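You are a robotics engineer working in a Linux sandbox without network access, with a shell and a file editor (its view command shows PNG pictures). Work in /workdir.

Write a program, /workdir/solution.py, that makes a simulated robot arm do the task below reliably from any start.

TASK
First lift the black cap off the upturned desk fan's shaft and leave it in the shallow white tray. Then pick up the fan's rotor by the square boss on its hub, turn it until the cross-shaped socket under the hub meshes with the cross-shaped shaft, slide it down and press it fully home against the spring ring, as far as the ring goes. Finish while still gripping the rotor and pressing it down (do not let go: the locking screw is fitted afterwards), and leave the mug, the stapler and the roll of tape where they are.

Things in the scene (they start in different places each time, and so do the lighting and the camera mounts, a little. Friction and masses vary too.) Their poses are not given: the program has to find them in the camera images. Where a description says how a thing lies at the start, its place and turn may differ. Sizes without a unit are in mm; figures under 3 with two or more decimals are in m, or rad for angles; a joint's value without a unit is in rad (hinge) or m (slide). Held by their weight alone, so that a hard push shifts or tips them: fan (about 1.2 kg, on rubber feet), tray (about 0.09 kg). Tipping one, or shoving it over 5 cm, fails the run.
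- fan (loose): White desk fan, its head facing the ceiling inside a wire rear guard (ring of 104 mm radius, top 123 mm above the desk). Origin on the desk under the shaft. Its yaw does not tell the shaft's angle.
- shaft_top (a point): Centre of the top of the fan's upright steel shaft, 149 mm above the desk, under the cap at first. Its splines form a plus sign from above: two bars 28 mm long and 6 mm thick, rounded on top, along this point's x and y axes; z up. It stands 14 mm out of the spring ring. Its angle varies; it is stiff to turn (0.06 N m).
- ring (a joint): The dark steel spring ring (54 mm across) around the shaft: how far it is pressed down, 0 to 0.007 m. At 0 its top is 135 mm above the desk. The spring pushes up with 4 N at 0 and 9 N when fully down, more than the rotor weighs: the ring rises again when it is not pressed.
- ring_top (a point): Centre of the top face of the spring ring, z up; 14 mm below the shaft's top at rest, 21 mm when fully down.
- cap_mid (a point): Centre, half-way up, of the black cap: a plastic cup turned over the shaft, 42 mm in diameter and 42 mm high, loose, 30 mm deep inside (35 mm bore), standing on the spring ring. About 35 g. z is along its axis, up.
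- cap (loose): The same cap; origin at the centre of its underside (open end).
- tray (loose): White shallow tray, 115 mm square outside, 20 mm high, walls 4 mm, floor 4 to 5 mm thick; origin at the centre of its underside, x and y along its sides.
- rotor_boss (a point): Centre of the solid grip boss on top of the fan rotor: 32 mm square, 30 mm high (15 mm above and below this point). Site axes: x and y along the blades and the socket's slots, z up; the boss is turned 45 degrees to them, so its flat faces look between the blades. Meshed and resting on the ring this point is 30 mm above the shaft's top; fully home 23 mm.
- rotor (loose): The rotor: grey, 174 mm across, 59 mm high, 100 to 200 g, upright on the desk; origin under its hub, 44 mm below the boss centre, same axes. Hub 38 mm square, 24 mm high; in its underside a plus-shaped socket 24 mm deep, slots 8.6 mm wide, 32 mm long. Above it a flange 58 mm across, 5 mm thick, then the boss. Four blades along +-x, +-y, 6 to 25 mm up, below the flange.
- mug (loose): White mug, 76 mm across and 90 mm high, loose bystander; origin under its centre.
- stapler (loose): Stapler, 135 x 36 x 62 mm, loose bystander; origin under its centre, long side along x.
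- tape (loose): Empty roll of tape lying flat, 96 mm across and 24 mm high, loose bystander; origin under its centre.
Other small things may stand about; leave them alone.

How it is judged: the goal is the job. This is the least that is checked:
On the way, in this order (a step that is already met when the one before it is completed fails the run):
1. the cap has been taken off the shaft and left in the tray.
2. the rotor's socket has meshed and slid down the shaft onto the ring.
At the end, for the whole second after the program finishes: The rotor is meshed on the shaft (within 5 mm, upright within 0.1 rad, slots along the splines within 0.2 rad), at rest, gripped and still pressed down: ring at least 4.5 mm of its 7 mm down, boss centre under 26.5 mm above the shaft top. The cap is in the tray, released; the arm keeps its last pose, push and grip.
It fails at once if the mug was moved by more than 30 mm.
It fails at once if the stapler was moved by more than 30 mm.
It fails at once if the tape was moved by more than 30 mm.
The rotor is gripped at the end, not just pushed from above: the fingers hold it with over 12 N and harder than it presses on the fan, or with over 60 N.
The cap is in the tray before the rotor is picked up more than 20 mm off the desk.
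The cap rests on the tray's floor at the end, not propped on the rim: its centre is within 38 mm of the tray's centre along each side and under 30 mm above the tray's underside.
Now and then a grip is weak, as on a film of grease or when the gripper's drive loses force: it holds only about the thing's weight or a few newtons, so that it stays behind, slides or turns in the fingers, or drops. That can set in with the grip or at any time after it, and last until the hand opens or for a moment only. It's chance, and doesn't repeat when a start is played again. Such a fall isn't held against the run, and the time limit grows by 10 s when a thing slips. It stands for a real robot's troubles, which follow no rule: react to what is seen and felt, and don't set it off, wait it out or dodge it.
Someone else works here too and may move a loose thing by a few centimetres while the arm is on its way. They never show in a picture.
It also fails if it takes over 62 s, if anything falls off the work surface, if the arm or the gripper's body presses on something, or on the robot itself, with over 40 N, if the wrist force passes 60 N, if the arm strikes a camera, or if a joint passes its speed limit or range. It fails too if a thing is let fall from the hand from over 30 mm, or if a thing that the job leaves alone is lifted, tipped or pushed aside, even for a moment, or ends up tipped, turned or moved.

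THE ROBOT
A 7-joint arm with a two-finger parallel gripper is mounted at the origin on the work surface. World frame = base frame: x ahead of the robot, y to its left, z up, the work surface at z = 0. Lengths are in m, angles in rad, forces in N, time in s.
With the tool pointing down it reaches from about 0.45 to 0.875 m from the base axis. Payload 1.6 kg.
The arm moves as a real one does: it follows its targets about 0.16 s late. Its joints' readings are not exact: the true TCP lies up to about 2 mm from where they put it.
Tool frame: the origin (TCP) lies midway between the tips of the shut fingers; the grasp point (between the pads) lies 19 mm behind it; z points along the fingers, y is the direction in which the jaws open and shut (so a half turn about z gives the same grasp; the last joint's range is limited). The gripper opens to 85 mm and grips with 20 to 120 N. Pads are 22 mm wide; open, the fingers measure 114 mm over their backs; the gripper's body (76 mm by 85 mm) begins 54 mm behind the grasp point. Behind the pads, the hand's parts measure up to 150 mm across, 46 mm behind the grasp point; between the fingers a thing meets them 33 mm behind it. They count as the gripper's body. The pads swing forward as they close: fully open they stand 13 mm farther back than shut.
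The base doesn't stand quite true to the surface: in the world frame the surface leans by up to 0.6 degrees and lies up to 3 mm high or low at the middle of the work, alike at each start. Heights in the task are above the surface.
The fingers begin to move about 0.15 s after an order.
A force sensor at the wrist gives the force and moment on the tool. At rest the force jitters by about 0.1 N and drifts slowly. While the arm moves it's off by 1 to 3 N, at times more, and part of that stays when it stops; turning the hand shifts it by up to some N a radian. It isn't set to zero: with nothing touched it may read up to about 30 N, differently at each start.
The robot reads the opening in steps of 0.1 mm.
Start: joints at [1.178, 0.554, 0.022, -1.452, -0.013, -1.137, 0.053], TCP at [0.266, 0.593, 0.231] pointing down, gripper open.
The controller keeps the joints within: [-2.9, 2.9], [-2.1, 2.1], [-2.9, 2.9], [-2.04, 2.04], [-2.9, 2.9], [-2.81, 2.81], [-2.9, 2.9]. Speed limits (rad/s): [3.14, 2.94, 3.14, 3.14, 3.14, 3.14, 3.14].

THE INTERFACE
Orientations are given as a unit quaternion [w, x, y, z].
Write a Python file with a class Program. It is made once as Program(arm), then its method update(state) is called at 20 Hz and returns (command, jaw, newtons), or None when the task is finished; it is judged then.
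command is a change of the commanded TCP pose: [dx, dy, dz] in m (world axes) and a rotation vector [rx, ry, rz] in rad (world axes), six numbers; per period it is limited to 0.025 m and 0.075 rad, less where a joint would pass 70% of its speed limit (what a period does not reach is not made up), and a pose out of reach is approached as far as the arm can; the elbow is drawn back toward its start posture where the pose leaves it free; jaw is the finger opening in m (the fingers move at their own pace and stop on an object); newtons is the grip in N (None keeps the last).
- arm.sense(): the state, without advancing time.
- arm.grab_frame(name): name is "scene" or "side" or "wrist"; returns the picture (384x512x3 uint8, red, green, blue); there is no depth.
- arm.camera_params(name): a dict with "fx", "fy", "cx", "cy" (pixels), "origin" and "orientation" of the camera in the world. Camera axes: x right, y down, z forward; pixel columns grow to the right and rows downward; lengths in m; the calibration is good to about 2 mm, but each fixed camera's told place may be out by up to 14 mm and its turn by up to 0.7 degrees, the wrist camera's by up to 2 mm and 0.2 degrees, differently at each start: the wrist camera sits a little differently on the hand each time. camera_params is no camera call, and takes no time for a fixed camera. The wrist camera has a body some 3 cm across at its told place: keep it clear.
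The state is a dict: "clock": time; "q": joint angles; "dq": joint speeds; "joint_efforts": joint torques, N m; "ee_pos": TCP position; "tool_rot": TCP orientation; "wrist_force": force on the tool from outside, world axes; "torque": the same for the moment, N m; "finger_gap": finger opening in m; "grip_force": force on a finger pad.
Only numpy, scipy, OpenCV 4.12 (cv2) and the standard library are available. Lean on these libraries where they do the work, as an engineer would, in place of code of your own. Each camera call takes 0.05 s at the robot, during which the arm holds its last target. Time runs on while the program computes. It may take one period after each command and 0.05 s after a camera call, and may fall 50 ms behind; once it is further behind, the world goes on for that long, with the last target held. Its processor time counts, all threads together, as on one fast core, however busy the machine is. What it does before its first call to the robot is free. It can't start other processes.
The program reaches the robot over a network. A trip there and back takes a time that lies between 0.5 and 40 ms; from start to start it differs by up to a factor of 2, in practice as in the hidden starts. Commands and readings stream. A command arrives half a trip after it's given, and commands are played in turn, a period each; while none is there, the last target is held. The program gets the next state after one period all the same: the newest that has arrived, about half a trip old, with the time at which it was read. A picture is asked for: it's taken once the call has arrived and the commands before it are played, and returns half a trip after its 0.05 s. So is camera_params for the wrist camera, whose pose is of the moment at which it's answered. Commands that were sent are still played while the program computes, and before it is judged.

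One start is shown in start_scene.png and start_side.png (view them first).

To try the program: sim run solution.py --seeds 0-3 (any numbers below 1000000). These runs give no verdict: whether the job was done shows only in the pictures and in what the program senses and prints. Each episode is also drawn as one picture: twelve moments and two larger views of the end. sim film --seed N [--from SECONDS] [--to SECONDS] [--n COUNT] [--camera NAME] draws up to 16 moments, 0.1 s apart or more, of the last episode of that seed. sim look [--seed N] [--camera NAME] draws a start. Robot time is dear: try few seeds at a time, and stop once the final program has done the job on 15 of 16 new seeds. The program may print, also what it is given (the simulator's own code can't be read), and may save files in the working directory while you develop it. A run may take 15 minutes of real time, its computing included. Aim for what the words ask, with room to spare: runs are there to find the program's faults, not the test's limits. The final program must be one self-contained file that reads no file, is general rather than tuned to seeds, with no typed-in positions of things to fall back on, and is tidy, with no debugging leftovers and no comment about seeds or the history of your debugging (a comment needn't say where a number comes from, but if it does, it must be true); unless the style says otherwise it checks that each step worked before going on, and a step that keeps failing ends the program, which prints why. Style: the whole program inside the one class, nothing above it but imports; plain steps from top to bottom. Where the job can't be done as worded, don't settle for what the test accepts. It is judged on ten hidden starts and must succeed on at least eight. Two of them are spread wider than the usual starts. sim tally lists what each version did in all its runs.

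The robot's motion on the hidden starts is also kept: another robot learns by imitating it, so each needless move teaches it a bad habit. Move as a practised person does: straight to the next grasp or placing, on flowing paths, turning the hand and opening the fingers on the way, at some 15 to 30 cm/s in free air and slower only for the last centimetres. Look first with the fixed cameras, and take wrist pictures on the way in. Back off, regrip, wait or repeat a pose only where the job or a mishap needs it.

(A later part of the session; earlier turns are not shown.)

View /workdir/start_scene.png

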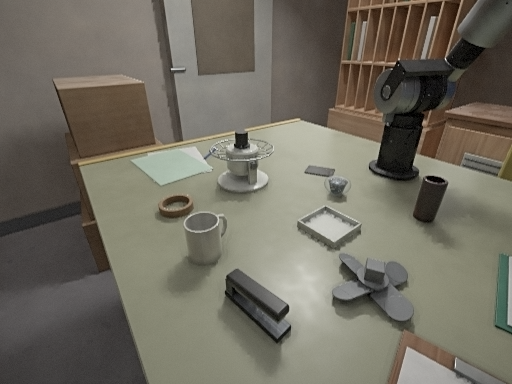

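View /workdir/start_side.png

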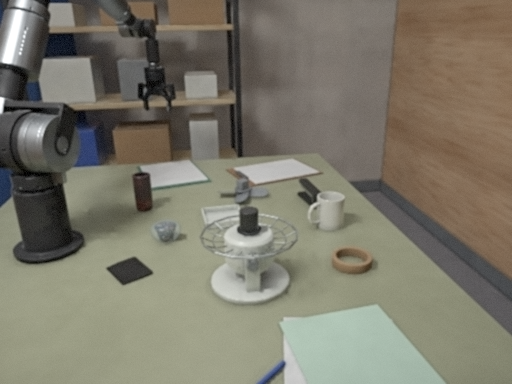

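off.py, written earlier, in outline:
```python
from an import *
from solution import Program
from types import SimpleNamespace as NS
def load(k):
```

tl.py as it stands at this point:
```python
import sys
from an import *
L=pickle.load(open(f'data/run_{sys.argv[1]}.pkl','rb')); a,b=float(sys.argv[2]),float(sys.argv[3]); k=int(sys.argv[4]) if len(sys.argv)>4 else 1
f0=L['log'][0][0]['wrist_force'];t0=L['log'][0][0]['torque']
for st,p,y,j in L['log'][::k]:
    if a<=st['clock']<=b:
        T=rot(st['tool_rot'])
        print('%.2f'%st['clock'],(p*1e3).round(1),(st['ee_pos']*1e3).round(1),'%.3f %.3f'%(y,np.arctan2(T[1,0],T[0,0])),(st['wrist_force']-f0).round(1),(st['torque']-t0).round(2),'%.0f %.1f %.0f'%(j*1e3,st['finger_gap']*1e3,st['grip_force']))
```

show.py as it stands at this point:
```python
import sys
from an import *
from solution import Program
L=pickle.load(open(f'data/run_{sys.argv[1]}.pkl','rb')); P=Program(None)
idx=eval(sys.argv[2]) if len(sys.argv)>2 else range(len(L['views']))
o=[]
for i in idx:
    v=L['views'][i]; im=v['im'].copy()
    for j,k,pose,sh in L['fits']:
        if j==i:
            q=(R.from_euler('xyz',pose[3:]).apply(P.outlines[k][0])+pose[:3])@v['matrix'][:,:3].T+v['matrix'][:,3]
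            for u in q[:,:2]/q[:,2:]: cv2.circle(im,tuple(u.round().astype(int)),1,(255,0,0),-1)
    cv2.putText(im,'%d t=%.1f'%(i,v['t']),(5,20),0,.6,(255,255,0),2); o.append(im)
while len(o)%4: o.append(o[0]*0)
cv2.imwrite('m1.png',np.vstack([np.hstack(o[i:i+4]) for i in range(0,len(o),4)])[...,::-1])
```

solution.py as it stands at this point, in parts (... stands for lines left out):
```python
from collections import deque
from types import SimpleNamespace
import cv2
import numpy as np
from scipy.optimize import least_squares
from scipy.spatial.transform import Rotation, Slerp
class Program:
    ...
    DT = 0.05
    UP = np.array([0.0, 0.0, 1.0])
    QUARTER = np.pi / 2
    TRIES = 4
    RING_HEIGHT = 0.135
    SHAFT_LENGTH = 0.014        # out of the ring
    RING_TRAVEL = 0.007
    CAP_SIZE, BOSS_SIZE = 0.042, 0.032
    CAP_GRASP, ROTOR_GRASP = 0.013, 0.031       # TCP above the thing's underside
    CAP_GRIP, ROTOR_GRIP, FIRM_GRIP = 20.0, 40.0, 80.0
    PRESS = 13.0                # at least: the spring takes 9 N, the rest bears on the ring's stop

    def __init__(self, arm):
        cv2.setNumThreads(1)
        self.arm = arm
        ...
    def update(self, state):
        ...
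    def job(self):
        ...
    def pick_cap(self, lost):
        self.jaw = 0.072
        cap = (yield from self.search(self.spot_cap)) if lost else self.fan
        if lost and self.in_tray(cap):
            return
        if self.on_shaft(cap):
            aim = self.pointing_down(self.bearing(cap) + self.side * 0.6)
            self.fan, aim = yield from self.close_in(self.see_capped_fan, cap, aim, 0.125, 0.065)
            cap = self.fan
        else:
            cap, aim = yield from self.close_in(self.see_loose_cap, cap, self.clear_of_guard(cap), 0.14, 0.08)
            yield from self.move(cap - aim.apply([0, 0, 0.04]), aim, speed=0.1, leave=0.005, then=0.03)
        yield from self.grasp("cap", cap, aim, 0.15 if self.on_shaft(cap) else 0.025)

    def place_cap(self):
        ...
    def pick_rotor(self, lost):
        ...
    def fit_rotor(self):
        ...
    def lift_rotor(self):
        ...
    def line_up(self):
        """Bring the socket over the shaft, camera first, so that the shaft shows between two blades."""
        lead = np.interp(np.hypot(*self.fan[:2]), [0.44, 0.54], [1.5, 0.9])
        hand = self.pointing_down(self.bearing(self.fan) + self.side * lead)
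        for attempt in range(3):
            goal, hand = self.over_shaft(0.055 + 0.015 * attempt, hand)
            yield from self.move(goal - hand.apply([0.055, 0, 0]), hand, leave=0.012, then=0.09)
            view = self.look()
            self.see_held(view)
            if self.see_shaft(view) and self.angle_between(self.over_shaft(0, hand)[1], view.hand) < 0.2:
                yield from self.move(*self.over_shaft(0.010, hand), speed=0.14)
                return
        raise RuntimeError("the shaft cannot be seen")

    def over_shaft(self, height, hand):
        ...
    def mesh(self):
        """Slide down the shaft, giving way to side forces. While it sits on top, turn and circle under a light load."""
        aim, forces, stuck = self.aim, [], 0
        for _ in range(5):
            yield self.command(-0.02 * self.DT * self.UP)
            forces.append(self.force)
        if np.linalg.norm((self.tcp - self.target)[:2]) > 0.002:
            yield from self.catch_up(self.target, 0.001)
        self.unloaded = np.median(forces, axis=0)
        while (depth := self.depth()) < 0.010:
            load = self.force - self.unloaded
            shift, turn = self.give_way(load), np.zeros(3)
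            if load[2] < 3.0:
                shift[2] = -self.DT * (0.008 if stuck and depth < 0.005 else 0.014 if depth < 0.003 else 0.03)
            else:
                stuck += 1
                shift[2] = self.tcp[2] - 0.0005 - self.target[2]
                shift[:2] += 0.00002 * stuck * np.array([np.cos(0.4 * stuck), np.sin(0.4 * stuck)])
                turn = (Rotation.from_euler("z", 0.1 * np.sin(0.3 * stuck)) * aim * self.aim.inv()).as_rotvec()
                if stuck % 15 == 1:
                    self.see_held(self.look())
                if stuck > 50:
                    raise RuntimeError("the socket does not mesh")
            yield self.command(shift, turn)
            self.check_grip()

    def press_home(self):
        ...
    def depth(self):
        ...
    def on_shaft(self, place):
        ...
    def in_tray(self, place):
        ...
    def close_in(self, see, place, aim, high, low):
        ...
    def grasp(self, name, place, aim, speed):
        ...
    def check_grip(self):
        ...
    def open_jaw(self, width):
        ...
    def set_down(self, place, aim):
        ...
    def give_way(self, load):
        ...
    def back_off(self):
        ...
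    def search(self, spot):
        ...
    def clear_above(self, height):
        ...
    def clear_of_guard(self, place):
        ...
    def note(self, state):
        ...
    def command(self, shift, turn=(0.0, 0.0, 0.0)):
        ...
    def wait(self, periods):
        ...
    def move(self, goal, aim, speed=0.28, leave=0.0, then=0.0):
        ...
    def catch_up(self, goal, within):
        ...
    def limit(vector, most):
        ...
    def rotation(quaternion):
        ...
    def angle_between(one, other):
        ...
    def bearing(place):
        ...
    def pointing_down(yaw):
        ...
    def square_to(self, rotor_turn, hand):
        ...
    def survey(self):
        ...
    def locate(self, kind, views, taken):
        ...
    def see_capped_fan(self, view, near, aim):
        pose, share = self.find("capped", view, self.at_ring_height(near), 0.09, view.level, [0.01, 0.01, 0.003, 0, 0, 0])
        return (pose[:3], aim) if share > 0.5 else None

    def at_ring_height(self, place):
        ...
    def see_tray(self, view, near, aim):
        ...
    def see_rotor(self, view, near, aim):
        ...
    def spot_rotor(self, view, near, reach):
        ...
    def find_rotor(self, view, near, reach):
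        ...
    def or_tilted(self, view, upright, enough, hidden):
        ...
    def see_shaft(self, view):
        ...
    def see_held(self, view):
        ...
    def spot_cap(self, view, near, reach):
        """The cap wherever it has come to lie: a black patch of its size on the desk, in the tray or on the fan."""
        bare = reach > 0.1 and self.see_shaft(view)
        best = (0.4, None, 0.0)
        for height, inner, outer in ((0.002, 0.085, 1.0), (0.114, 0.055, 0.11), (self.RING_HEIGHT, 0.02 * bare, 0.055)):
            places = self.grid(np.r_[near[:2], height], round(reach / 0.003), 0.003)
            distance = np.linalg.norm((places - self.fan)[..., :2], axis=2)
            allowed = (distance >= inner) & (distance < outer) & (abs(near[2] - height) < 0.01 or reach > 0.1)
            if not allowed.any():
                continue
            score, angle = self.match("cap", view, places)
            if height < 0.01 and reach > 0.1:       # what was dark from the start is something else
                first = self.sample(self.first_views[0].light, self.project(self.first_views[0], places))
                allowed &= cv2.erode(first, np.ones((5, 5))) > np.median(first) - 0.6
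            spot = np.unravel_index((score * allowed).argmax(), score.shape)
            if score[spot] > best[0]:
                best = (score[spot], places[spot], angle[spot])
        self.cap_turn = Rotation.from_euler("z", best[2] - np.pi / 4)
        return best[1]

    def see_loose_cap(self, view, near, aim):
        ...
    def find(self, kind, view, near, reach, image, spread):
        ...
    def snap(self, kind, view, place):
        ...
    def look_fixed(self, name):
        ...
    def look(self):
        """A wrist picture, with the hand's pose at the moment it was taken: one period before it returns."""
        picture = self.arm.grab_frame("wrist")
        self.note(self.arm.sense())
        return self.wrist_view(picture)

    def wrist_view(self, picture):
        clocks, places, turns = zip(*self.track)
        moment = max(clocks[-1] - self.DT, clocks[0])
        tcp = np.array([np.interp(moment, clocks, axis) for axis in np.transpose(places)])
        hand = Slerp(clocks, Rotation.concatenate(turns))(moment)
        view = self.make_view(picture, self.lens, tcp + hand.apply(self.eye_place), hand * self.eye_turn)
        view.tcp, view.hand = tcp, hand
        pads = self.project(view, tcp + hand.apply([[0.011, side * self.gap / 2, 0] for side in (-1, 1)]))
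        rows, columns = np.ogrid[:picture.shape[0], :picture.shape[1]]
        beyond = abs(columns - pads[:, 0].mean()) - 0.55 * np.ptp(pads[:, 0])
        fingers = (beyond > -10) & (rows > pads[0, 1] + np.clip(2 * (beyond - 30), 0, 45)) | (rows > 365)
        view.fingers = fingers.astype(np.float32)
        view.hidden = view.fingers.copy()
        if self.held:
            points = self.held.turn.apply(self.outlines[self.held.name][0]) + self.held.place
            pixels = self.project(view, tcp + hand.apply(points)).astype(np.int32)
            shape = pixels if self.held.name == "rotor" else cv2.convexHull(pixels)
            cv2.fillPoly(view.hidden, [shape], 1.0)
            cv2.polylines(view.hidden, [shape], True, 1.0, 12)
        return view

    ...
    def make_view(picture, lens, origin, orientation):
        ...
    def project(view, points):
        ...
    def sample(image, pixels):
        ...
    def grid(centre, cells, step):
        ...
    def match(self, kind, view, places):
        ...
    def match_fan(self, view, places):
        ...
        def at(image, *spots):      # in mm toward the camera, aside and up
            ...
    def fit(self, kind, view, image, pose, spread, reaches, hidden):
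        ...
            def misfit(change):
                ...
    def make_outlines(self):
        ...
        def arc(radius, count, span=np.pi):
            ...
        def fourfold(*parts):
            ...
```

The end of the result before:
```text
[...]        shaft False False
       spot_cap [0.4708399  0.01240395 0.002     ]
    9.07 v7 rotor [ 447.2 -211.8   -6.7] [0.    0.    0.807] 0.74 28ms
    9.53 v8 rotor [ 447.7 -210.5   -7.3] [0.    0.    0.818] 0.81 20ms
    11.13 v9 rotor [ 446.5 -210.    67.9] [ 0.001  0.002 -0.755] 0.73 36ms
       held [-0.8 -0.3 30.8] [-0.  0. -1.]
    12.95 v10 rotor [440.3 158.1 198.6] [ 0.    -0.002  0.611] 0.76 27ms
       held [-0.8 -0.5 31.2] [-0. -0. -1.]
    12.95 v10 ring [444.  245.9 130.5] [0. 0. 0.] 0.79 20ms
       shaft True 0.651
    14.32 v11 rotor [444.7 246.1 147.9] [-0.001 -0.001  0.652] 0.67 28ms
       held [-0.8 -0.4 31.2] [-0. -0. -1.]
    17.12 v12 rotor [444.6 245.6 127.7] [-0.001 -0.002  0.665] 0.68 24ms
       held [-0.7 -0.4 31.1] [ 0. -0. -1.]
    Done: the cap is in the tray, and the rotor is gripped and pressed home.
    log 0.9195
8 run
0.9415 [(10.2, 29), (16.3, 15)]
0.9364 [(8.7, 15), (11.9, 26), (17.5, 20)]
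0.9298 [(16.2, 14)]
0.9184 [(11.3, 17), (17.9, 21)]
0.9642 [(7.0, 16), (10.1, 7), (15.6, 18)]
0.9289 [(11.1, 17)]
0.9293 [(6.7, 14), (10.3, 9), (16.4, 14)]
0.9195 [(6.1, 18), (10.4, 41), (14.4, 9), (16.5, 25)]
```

```bash
cd /workdir; cat > t3.py <<'E'
from off import *
import glob
from scipy.interpolate import CubicSpline
for f in sorted(glob.glob('data/run_*')):
    L,P=load(f[9:-4]); F=[x for x in L['fits'] if x[1]=='ring' and x[3]>.6]
    if len(F)<2: continue
    o=[]
    for x in F[:2]:
        v=L['views'][x[0]]; t,p,q=zip(*v['track']); t=np.array(t);c=CubicSpline(t,np.array(p)); m=t[-1]-.05
        o.append((x[2][:2]+(c(m)-v['tcp'])[:2],c(m,1)[:2],t[-1]-t[-2],(c(m)-v['tcp'])[:2]*1e3))
    dv=o[1][1]-o[0][1]; dp=o[1][0]-o[0][0]
    print(f,'delta ms %.1f'%(1e3*dp@dv/(dv@dv)),'perp %.1f'%(1e3*(dp[0]*dv[1]-dp[1]*dv[0])/np.hypot(*dv)),'v',np.hypot(*o[0][1]).round(2),np.hypot(*o[1][1]).round(2),np.round([v['track'][-1][0]-v['track'][-2][0] for v in L['views']],3)[:10],o[0][3].round(1),o[1][3].round(1))
E
python3 t3.py; python3 tl.py 0.9195 13.9 15.4; python3 show.py 0.9195 "[1,2,4,5,6,8,10,11]"
```

View /workdir/m1.png

```text
data/run_0.9184.pkl delta ms 0.6 perp -1.8 v 0.24 0.16 [0.067 0.058 0.058 0.067 0.067 0.058 0.058 0.067 0.067 0.058] [-0. -0.] [-0.  -0.1]
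data/run_0.9195.pkl delta ms 10.7 perp 0.0 v 0.24 0.16 [0.058 0.058 0.058 0.067 0.067 0.067 0.058 0.058 0.058 0.058] [ 0. -0.] [-0.   0.2]
data/run_0.9262.pkl delta ms 4.1 perp -0.3 v 0.23 0.14 [0.058 0.058 0.058 0.058 0.067 0.067 0.067 0.067 0.067 0.067] [ 0. -0.] [-0.   0.2]
data/run_0.9293.pkl delta ms 2.3 perp 0.3 v 0.25 0.16 [0.058 0.058 0.058 0.058 0.067 0.067 0.067 0.058 0.058 0.058] [-0.  0.] [0.  0.1]
data/run_0.9298.pkl delta ms 8.0 perp -0.0 v 0.25 0.15 [0.067 0.067 0.067 0.067 0.058 0.058 0.058 0.058 0.067 0.067] [ 0. -0.] [-0.   0.1]
data/run_0.9325.pkl delta ms 3.6 perp -0.4 v 0.23 0.13 [0.067 0.067 0.058 0.058 0.067 0.067 0.058 0.058 0.067 0.067] [0. 0.] [ 0.  -0.2]
data/run_0.9364.pkl delta ms 6.5 perp 0.3 v 0.24 0.16 [0.067 0.067 0.067 0.058 0.058 0.067 0.067 0.067 0.067 0.058] [ 0. -0.] [-0.  -0.1]
data/run_0.9415.pkl delta ms 4.6 perp 0.4 v 0.24 0.16 [0.067 0.067 0.058 0.067 0.067 0.058 0.067 0.067 0.067 0.067] [0. 0.] [0.  0.2]
data/run_0.9430.pkl delta ms 9.9 perp 1.9 v 0.23 0.14 [0.067 0.058 0.067 0.067 0.067 0.067 0.058 0.067 0.058 0.067] [ 0.  -0.1] [0.  0.2]
data/run_0.9448.pkl delta ms 6.1 perp -0.6 v 0.22 0.13 [0.067 0.058 0.058 0.067 0.067 0.067 0.058 0.067 0.067 0.067] [-0.  0.] [-0.1 -0.2]
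data/run_0.9642.pkl delta ms 9.4 perp 0.3 v 0.25 0.16 [0.067 0.058 0.058 0.058 0.058 0.058 0.067 0.067 0.067 0.067] [ 0. -0.] [-0.   0.2]
13.90 [444.7 246.6 180.7] [445.  246.  185.2] 1.438 1.438 [ 0.4  0.1 -1.5] [ 0.01  0.   -0.01] 0 30.8 98
13.95 [444.7 246.6 180. ] [445.5 246.4 184.7] 1.438 1.438 [ 0.3  0.  -1.6] [ 0.  0. -0.] 0 30.8 98
14.00 [444.7 246.6 179.3] [445.9 246.8 184. ] 1.438 1.438 [ 0.5  0.1 -1. ] [ 0.01 -0.01 -0.  ] 0 30.8 98
14.05 [444.7 246.6 178.6] [445.8 246.9 183. ] 1.438 1.438 [-0.3  0.2 -0.9] [ 0.01 -0.01 -0.  ] 0 30.8 98
14.10 [444.7 246.6 177.9] [445.5 246.9 181.9] 1.438 1.438 [-0.3  0.1 -1.2] [-0. -0. -0.] 0 30.8 98
14.15 [444.7 246.6 177.2] [445.2 246.9 180.9] 1.438 1.438 [-0.1 -0.2 -1.6] [ 0.   -0.   -0.01] 0 30.8 98
14.20 [444.7 246.6 176.5] [445.1 246.9 180. ] 1.438 1.438 [ 0.1 -0.3 -1.3] [ 0.01 -0.   -0.01] 0 30.8 98
14.25 [444.7 246.6 178.7] [445.  246.9 179.2] 1.468 1.438 [ 0.8 -0.9  2. ] [-0.25 -0.14 -0.01] 0 30.8 98
14.37 [444.8 246.6 177.7] [445.6 246.9 178.2] 1.495 1.438 [ 2.7 -5.3  7.4] [-1.17 -0.58  0.  ] 0 30.8 99
14.42 [444.8 246.5 177.6] [445.6 246.7 178.1] 1.516 1.443 [ 2.3 -4.2  5.8] [-0.98 -0.53 -0.01] 0 30.8 99
14.47 [444.9 246.5 177.4] [445.7 246.5 177.9] 1.531 1.455 [ 2.3 -4.6  4.7] [-1.05 -0.58 -0.02] 0 30.8 99
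14.52 [444.9 246.4 177.2] [445.7 246.2 177.7] 1.538 1.472 [ 3.2 -5.9  4.3] [-1.2  -0.7  -0.06] 0 30.8 99
14.57 [444.9 246.4 176.9] [445.6 246.1 177.4] 1.535 1.491 [ 3.4 -5.4  2.9] [-1.04 -0.66 -0.06] 0 30.8 99
14.62 [445.  246.3 176.5] [445.3 246.3 177.1] 1.535 1.507 [ 2.9 -3.6  1.3] [-0.88 -0.53 -0.06] 0 30.8 99
14.67 [444.9 246.3 176.3] [445.  246.5 176.8] 1.524 1.518 [ 2.2 -3.8  2.5] [-0.86 -0.52 -0.06] 0 30.8 99
14.72 [444.7 246.2 176.2] [445.  246.4 176.7] 1.506 1.526 [ 2.1 -3.5  3.4] [-0.89 -0.45 -0.07] 0 30.8 99
14.77 [444.6 246.1 176. ] [445.  246.4 176.5] 1.481 1.528 [ 1.9 -3.9  4.1] [-0.87 -0.4  -0.06] 0 30.8 99
14.82 [444.5 245.8 176. ] [445.  246.4 176.5] 1.452 1.525 [ 1.8 -3.5  4.1] [-0.85 -0.35 -0.06] 0 30.8 99
14.87 [444.5 245.8 175.6] [445.1 246.3 176.4] 1.452 1.515 [ 1.6 -1.9 -1.3] [-0.62 -0.34 -0.05] 0 30.8 98
14.92 [444.6 245.8 175.2] [445.  246.3 176.4] 1.452 1.498 [ 2.5 -1.6 -1.2] [-0.38 -0.43 -0.03] 0 30.8 98
14.97 [444.6 245.8 174.8] [444.7 246.2 176.3] 1.452 1.482 [ 2.  -0.8 -1. ] [-0.22 -0.26 -0.02] 0 30.8 98
15.02 [444.6 245.8 174.4] [444.4 246.  176. ] 1.452 1.470 [ 1.1 -0.8 -1. ] [-0.15 -0.16 -0.02] 0 30.8 98
15.07 [444.6 245.8 174. ] [444.3 245.9 175.7] 1.452 1.462 [ 0.5 -0.6 -1.1] [-0.15 -0.13 -0.02] 0 30.8 98
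15.12 [444.6 245.8 173.6] [444.3 246.  175.3] 1.452 1.458 [ 0.8 -0.7 -0.9] [-0.18 -0.13 -0.  ] 0 30.8 98
15.17 [444.6 245.8 173.2] [444.5 246.1 174.9] 1.452 1.456 [ 0.6 -1.  -1. ] [-0.18 -0.13  0.  ] 0 30.8 98
15.22 [444.6 245.8 172.8] [444.6 246.1 174.6] 1.452 1.455 [ 0.4 -0.6 -1.3] [-0.15 -0.11  0.  ] 0 30.8 98
15.27 [444.6 245.8 172.4] [444.7 246.2 174.2] 1.452 1.454 [ 0.4 -0.5 -1.2] [-0.12 -0.1  -0.  ] 0 30.8 98
15.32 [444.6 245.8 172. ] [444.7 246.1 173.7] 1.452 1.453 [ 0.6 -0.4 -1.1] [-0.09 -0.08 -0.  ] 0 30.8 98
15.37 [444.6 245.8 171.6] [444.6 246.1 173.3] 1.452 1.453 [ 0.2 -0.3 -1.2] [-0.07 -0.06  0.  ] 0 30.8 98
```

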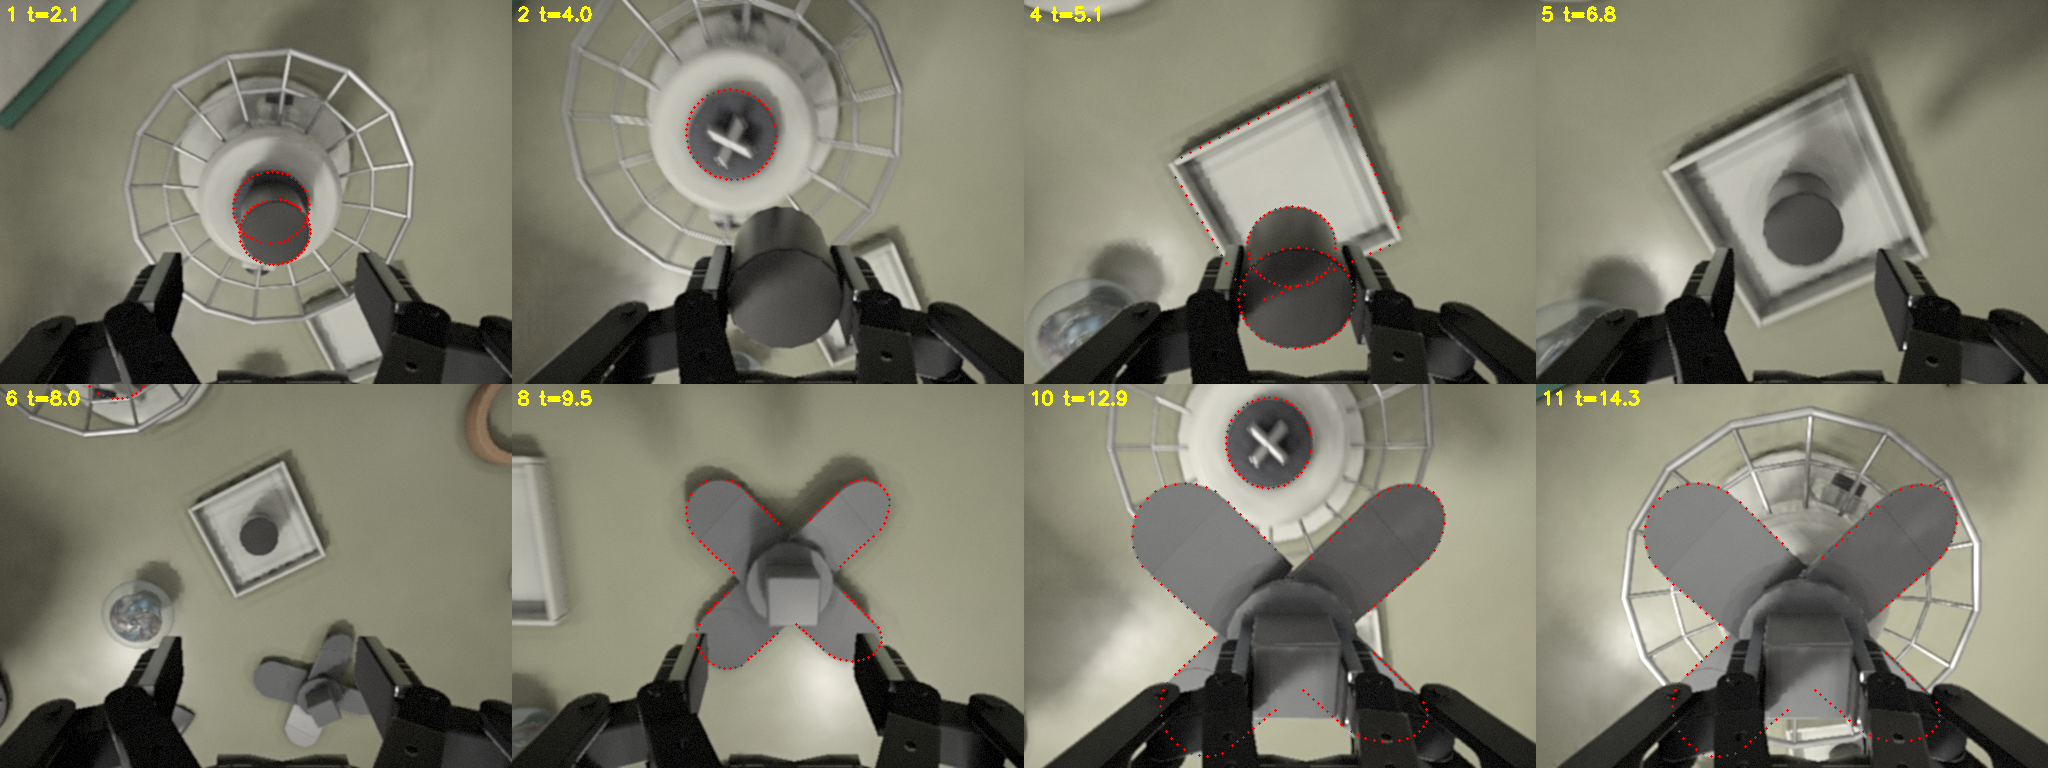

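```bash
cd /workdir; cat > ed.py <<'E'
s=open('solution.py').read()
def rep(a,b):
    global s
    assert s.count(a)==1,(s.count(a),a)
    s=s.replace(a,b)
def block(a,b,new):
    global s
    i=s.index(a);j=s.index(b,i); s=s[:i]+new+s[j:]
def save(): open('solution.py','w').write(s)
E
python3 - <<'E'
from ed import *
rep("0.013, 0.031 ","0.014, 0.034 ")
rep('''with the hand's pose at the moment it was taken: one period before it returns."""''','''with the hand's pose in the middle of its exposure."""''')
rep("clocks[-1] - self.DT,","clocks[-1] - self.PICTURE_AGE,")
rep("    DT = 0.05\n","    DT = 0.05\n    PICTURE_AGE = 0.056         # on its return: the call's period and half an exposure\n")
rep("0.09, view.level, [0.01, 0.01, 0.003,","0.09, view.level, [0.01, 0.01, 0.004,")
rep("(abs(near[2] - height) < 0.01 or reach > 0.1)","(abs(near[2] - height) < 0.06 or reach > 0.1)")
rep('''            aim = self.pointing_down(self.bearing(cap) + self.side * 0.6)
''','''            # Turned so that the camera still sees the bare shaft when the hand leaves for the tray.
            away = (self.side * (self.bearing(cap - self.tray) - self.bearing(cap))) % (2 * np.pi)
            aim = self.pointing_down(self.bearing(cap) + self.side * np.clip(away - 0.9, 0.5, 1.6))
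''')
block("        for attempt in range(3):\n            goal, hand = self.over_shaft",'        raise RuntimeError("the shaft cannot','''        height = 0.06
        for _ in range(4):
            goal, hand = self.over_shaft(height, hand)
            entry = goal - hand.apply([0.065, 0, 0])
            yield from self.move(entry, hand, leave=0.015, then=0.11)
            yield from self.move(entry + hand.apply([0.03, 0, 0.02]), hand, speed=0.08, leave=0.026, then=0.08)
            view = self.look()
            self.see_held(view)
            if not self.see_shaft(view):
                height += 0.025
            elif self.angle_between(self.over_shaft(0, hand)[1], view.hand) < 0.3:
                yield from self.move(*self.over_shaft(0.010, hand), speed=0.14)
                return
''')
block("                stuck += 1\n","            yield self.command(shift, turn)",'''                stuck += 1
                shift[2] = self.tcp[2] - 0.0006 - self.target[2]
                if stuck > 8:
                    phase = stuck - 8
                    shift[:2] += 0.00002 * phase * np.array([np.cos(0.4 * phase), np.sin(0.4 * phase)])
                    turn = (Rotation.from_euler("z", 0.1 * np.sin(0.3 * phase)) * aim * self.aim.inv()).as_rotvec()
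                if stuck % 15 == 8:
                    self.see_held(self.look())
                if stuck > 55:
                    raise RuntimeError("the socket does not mesh")
''')
save()
E
cat >> devtail.py <<'E'
try: FAULTS
except NameError: FAULTS={}
_P2=Program
class Program(_P2):
    t_held={}; 
    def update(s,st):
        c=super().update(st)
        key='%.4f'%abs(s.L['fixed'][0][1]['origin'][0])
        if s.held: s.t_held.setdefault(s.held.name,(st['clock'],s.held.width))
        for n,(t,w) in s.t_held.items():
            f=FAULTS.get(key,{}).get(n)
            if f and c is not None and f[0]<=st['clock']-t<f[0]+f[1]:
                return c[0],w+.003,c[2]
        return c
E
cat > runf.sh <<'E'
(cat solution.py; echo "FAULTS=$2"; cat devtail.py) > dev.py; sim run dev.py --seeds $1 > out.txt
E
bash runf.sh 0-3 "{'0.9262':dict(cap=(0,.5),rotor=(0,.6)),'0.9325':dict(cap=(.55,.3),rotor=(.7,.3)),'0.9430':dict(cap=(.8,.3),rotor=(1.4,.3)),'0.9448':dict(cap=(1.2,.3),rotor=(3.6,.4))}"; cat out.txt
```

```text
seed 0: ran (25.29 s)
  peaks (forces smoothed over 0.04 s; joint_speed as a share of its limit): {'wrist_N': 15.29, 'joint_speed': 0.18}
  printed:
    rough [0.502 0.324 0.135] [0.502 0.    0.   ] [ 0.538 -0.258  0.   ]
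    1.58 v0 capped [501.3 318.8 134. ] [0. 0. 0.] 0.76 26ms
    1.99 v1 capped [502.3 317.7 133.9] [0. 0. 0.] 0.72 28ms
    3.8 s, cap: it slipped out of the fingers
    5.05 v2 ring [500.9 319.2 136. ] [0. 0. 0.] 0.63 31ms
       shaft False False
       spot_cap [0.50521033 0.31250058 0.135     ]
    5.61 v3 capped [501.5 317.3 138.2] [0. 0. 0.] 0.94 24ms
    6.03 v4 capped [501.5 318.3 136. ] [0. 0. 0.] 0.98 27ms
    7.94 v5 ring [501.8 318.1 136.5] [0. 0. 0.] 0.75 20ms
       shaft True 0.262
    8.96 v6 cap [501.7  27.4 147.1] [ 0.    -0.004 -0.001] 0.94 32ms
       held [-2.2 -0.3 16.5] [ 0.  0. -1.]
    8.96 v6 tray [510.3   3.3  -3.7] [0.    0.    0.021] 1.00 31ms
    9.38 v7 cap [505.4   4.5  82.2] [-0.001 -0.002 -0.001] 1.00 23ms
       held [-2.1 -0.3 16.4] [-0.  0. -1.]
    9.38 v7 tray [510.5   3.5  -3.5] [0.    0.    0.019] 1.00 23ms
       spot_cap [0.51045173 0.00051183 0.002     ]
    12.36 v9 rotor [ 550.4 -249.6   -3.7] [0.    0.    0.718] 0.85 28ms
    12.82 v10 rotor [ 550.6 -249.5   -3.3] [0.    0.    0.717] 0.91 23ms
    14.44 v11 rotor [ 554.1 -250.2   75.4] [ 0.001  0.001 -0.89 ] 0.02 27ms
    14.44 v11 rotor [ 555.  -263.8   67.9] [-0.286 -0.382 -0.723] 0.21 47ms
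    14.4 s, rotor: it is gone from the fingers
    15.75 v12 rotor [ 549.8 -247.9   -2.7] [0.    0.    0.716] 0.95 19ms
    15.75 v12 rotor [429.8 246.1 136.5] [0. 0. 0.] 0.00 0ms
    15.75 v12 rotor [429.8 246.1 136.5] [0. 0. 0.] 0.00 0ms
    16.41 v13 rotor [ 550.  -248.1   -1.2] [0.    0.    0.713] 0.92 19ms
    16.87 v14 rotor [ 550.2 -248.1   -1.5] [0.    0.    0.715] 0.80 23ms
    18.43 v15 rotor [ 549.7 -246.7   55.6] [ 0.     0.003 -0.859] 0.76 27ms
       held [-0.1 -0.7 36.7] [-0.  0. -1.]
    20.83 v16 rotor [472.8 256.  207.1] [ 0.001 -0.001  0.257] 0.73 25ms
       held [-0.3 -0.8 36.7] [-0. -0. -1.]
    20.83 v16 ring [501.7 318.4 136.4] [0. 0. 0.] 0.79 23ms
       shaft True 0.263
    23.99 v17 rotor [502.2 318.6 130.4] [ 0.    -0.002  0.262] 0.59 20ms
       held [-0.2 -0.7 36.4] [-0. -0. -1.]
    Done: the cap is in the tray, and the rotor is gripped and pressed home.
    log 0.9262
seed 1: ran (28.81 s, 0.06 s of it while the program computed)
  peaks (forces smoothed over 0.04 s; joint_speed as a share of its limit): {'wrist_N': 18.19, 'joint_speed': 0.49}
  printed:
    rough [ 0.544 -0.324  0.135] [ 0.472 -0.048  0.   ] [0.424 0.252 0.   ]
    3.80 v0 capped [ 534.4 -319.7  132.6] [0. 0. 0.] 0.84 27ms
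    4.27 v1 capped [ 533.  -319.4  129.1] [0. 0. 0.] 0.76 19ms
    6.17 v2 ring [ 535.  -320.7  131.4] [0. 0. 0.] 1.00 20ms
       shaft True -0.581
    6.5 s, cap: it slipped out of the fingers
    7.88 v3 ring [ 522.4 -255.5  134.4] [0. 0. 0.] 0.62 23ms
       shaft False False
       spot_cap [ 0.48996346 -0.06362827  0.002     ]
    9.45 v4 rotor [416.9 258.5   0.5] [0.    0.    1.072] 0.88 27ms
    9.92 v5 rotor [417.1 258.5   0.2] [0.    0.    1.073] 0.96 31ms
    11.43 v6 rotor [418.3 258.7  58.9] [-0.002 -0.002 -2.075] 0.72 23ms
       held [ 0.2 -2.1 35. ] [ 0.  0. -1.]
    12.1 s, rotor: it slipped out of the fingers
    13.38 v7 rotor [449.7 -41.8  -8. ] [0.    0.    0.575] 0.09 47ms
    13.38 v7 rotor [450.6 -56.5 -47.2] [-0.6    0.017  0.592] 0.23 67ms
    13.38 v7 rotor [ 463.  -392.7  131.4] [0. 0. 0.] 0.00 1ms
    13.38 v7 rotor [ 463.  -392.7  131.4] [0. 0. 0.] 0.00 0ms
    14.90 v8 rotor [463.5 -35.8  -8. ] [0.    0.    0.736] 0.17 51ms
    14.90 v8 rotor [451.2 -41.6 -46.9] [-0.353  0.159  0.743] 0.25 63ms
    14.90 v8 rotor [ 499.9 -264.5  133.4] [ 0.     0.    -0.122] 0.27 51ms
    14.90 v8 rotor [ 505.  -266.4  145.3] [-0.16  -0.264 -0.065] 0.36 70ms
    16.48 v9 rotor [ 517.3 -301.5   -8. ] [0.   0.   0.61] 0.14 27ms
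    16.48 v9 rotor [ 525.6 -302.3   32. ] [-0.325 -0.213  0.629] 0.18 43ms
    16.48 v9 rotor [ 556.5 -352.7  123.4] [0.    0.    0.526] 0.20 31ms
    16.48 v9 rotor [ 553.6 -348.1  134. ] [ 0.376 -0.004  0.416] 0.27 46ms
    19.09 v10 rotor [486.7 292.6   2.8] [0.    0.    0.968] 0.97 27ms
    19.09 v10 rotor [ 463.  -392.7  131.4] [0. 0. 0.] 0.00 0ms
    19.09 v10 rotor [ 463.  -392.7  131.4] [0. 0. 0.] 0.00 4ms
    19.80 v11 rotor [487.4 293.    2.9] [0.    0.    0.969] 0.87 31ms
    20.26 v12 rotor [488.  293.5   3.3] [0.    0.    0.965] 0.88 31ms
    21.82 v13 rotor [487.9 296.1  62.3] [-0.002  0.001 -0.606] 0.79 36ms
       held [ 0.5 -2.6 37.1] [ 0.  0. -1.]
    24.39 v14 rotor [ 521.9 -253.7  201.5] [ 0.001  0.001 -2.146] 0.72 24ms
       held [ 0.7 -2.5 37.4] [ 0.  0. -1.]
    24.39 v14 ring [ 535.2 -319.9  130.9] [0. 0. 0.] 1.00 19ms
       shaft True -0.58
    27.51 v15 rotor [ 535.4 -319.9  124. ] [ 0.    -0.001 -2.156] 0.66 27ms
       held [ 0.3 -2.5 37. ] [ 0. -0. -1.]
    Done: the cap is in the tray, and the rotor is gripped and pressed home.
    log 0.9325
seed 2: ran (31.82 s)
  peaks (forces smoothed over 0.04 s; joint_speed as a share of its limit): {'wrist_N': 12.71, 'joint_speed': 0.42}; upsets: ['tray was moved 19 mm at 4.7 s']
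  printed:
    rough [0.478 0.27  0.135] [0.586 0.024 0.   ] [ 0.478 -0.198  0.   ]
    1.70 v0 capped [464.8 247.  132.5] [0. 0. 0.] 0.95 23ms
    2.16 v1 capped [464.  249.  133.5] [0. 0. 0.] 0.98 23ms
    4.08 v2 ring [464.2 247.7 132.3] [0. 0. 0.] 0.81 27ms
       shaft True -0.226
    4.6 s, cap: it slipped out of the fingers
    5.99 v3 ring [467.2 240.2 135. ] [0. 0. 0.] 0.00 0ms
       shaft False False
       spot_cap [0.4635106  0.05512454 0.002     ]
       spot_cap [0.4605106  0.05512454 0.002     ]
       spot_cap [0.4605106  0.05512454 0.002     ]
    11.23 v6 cap [576.4  26.3 150.4] [-0.001 -0.002 -0.   ] 0.97 22ms
       held [-0.1 -0.6 21. ] [ 0.  0. -1.]
    11.23 v6 tray [613.1 -14.5  -2.9] [ 0.     0.    -0.044] 0.97 19ms
    11.70 v7 cap [597.9   4.2  73. ] [-0.     0.001  0.001] 1.00 27ms
       held [-0.1 -0.6 21. ] [-0.  0. -1.]
    11.70 v7 tray [613.7 -15.3  -5. ] [ 0.     0.    -0.042] 1.00 35ms
       spot_cap [ 0.61372145 -0.018267    0.002     ]
    14.53 v9 rotor [ 462.9 -222.9   -4.9] [0.    0.    0.119] 0.70 31ms
    14.98 v10 rotor [ 463.8 -221.4   -3.4] [0.    0.    0.117] 0.79 23ms
    16.60 v11 rotor [ 462.4 -221.4   70.9] [0.002 0.    0.109] 0.76 24ms
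       held [-0.9 -0.9 35.5] [-0. -0. -1.]
    17.9 s, rotor: it slipped out of the fingers
    19.07 v12 rotor [421.4  10.2  -2.7] [ 0.     0.    -0.013] 0.95 20ms
    19.07 v12 rotor [467.8 227.1 124.3] [0.    0.    1.173] 0.22 35ms
    19.07 v12 rotor [473.7 226.7 102.8] [-0.199 -0.385  1.178] 0.35 43ms
    19.98 v13 rotor [420.8  10.1  -1.8] [ 0.     0.    -0.019] 0.87 19ms
    20.45 v14 rotor [420.5  11.1  -2.4] [ 0.     0.    -0.023] 0.76 24ms
    23.1 s, rotor: the arm cannot reach it
    23.67 v15 rotor [420.6  11.5  -0.2] [ 0.     0.    -0.025] 0.71 32ms
    24.18 v16 rotor [420.6  11.4  -2.8] [ 0.     0.    -0.022] 0.78 23ms
    26.8 s, rotor: the arm cannot reach it
    27.39 v17 rotor [420.6  11.4  -1.8] [ 0.     0.    -0.024] 0.67 28ms
    27.91 v18 rotor [420.4  11.4  -2.4] [ 0.     0.    -0.023] 0.78 31ms
    30.5 s, rotor: the arm cannot reach it
    Giving up: the rotor step failed 4 times.
    log 0.9430
seed 3: ran (23.61 s)
  peaks (forces smoothed over 0.04 s; joint_speed as a share of its limit): {'wrist_N': 29.54, 'joint_speed': 0.7}; upsets: ['tray was moved 25 mm at 2.0 s']
  printed:
    rough [ 0.394 -0.198  0.135] [0.484 0.102 0.   ] [0.49  0.294 0.   ]
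    3.50 v0 capped [ 394.1 -193.1  131.5] [0. 0. 0.] 0.88 23ms
    3.96 v1 capped [ 393.6 -192.6  130.9] [0. 0. 0.] 0.64 20ms
    5.87 v2 ring [ 393.9 -193.7  130.7] [0. 0. 0.] 0.96 23ms
       shaft True 0.245
    6.8 s, cap: it slipped out of the fingers
    8.38 v3 ring [ 453.9 -128.7  135. ] [0. 0. 0.] 0.00 0ms
       shaft False False
       spot_cap [ 0.36926405 -0.02669048  0.002     ]
       spot_cap [ 0.36926405 -0.02669048  0.002     ]
       spot_cap [ 0.36926405 -0.02669048  0.002     ]
    14.3 s, cap: the arm cannot reach it
    15.78 v6 ring [ 404.4 -173.7  135. ] [0. 0. 0.] 0.00 0ms
       shaft False False
       spot_cap [ 0.37224438 -0.02655704  0.002     ]
       spot_cap [ 0.37224438 -0.02655704  0.002     ]
       spot_cap [ 0.37224438 -0.02655704  0.002     ]
    18.3 s, cap: the hand met something on its way down
    19.77 v9 ring [ 401.9 -178.2  135. ] [0. 0. 0.] 0.00 0ms
       shaft False False
       spot_cap [ 0.38025034 -0.0278812   0.002     ]
       spot_cap [ 0.38025034 -0.0278812   0.002     ]
       spot_cap [ 0.38025034 -0.0278812   0.002     ]
    22.3 s, cap: the hand met something on its way down
    Giving up: the cap step failed 4 times.
    log 0.9448
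seed 0 drawn, picture: /workdir/pics/film_47_0.png
seed 1 drawn, picture: /workdir/pics/film_47_1.png
seed 2 drawn, picture: /workdir/pics/film_47_2.png
seed 3 drawn, picture: /workdir/pics/film_47_3.png
4 run
```

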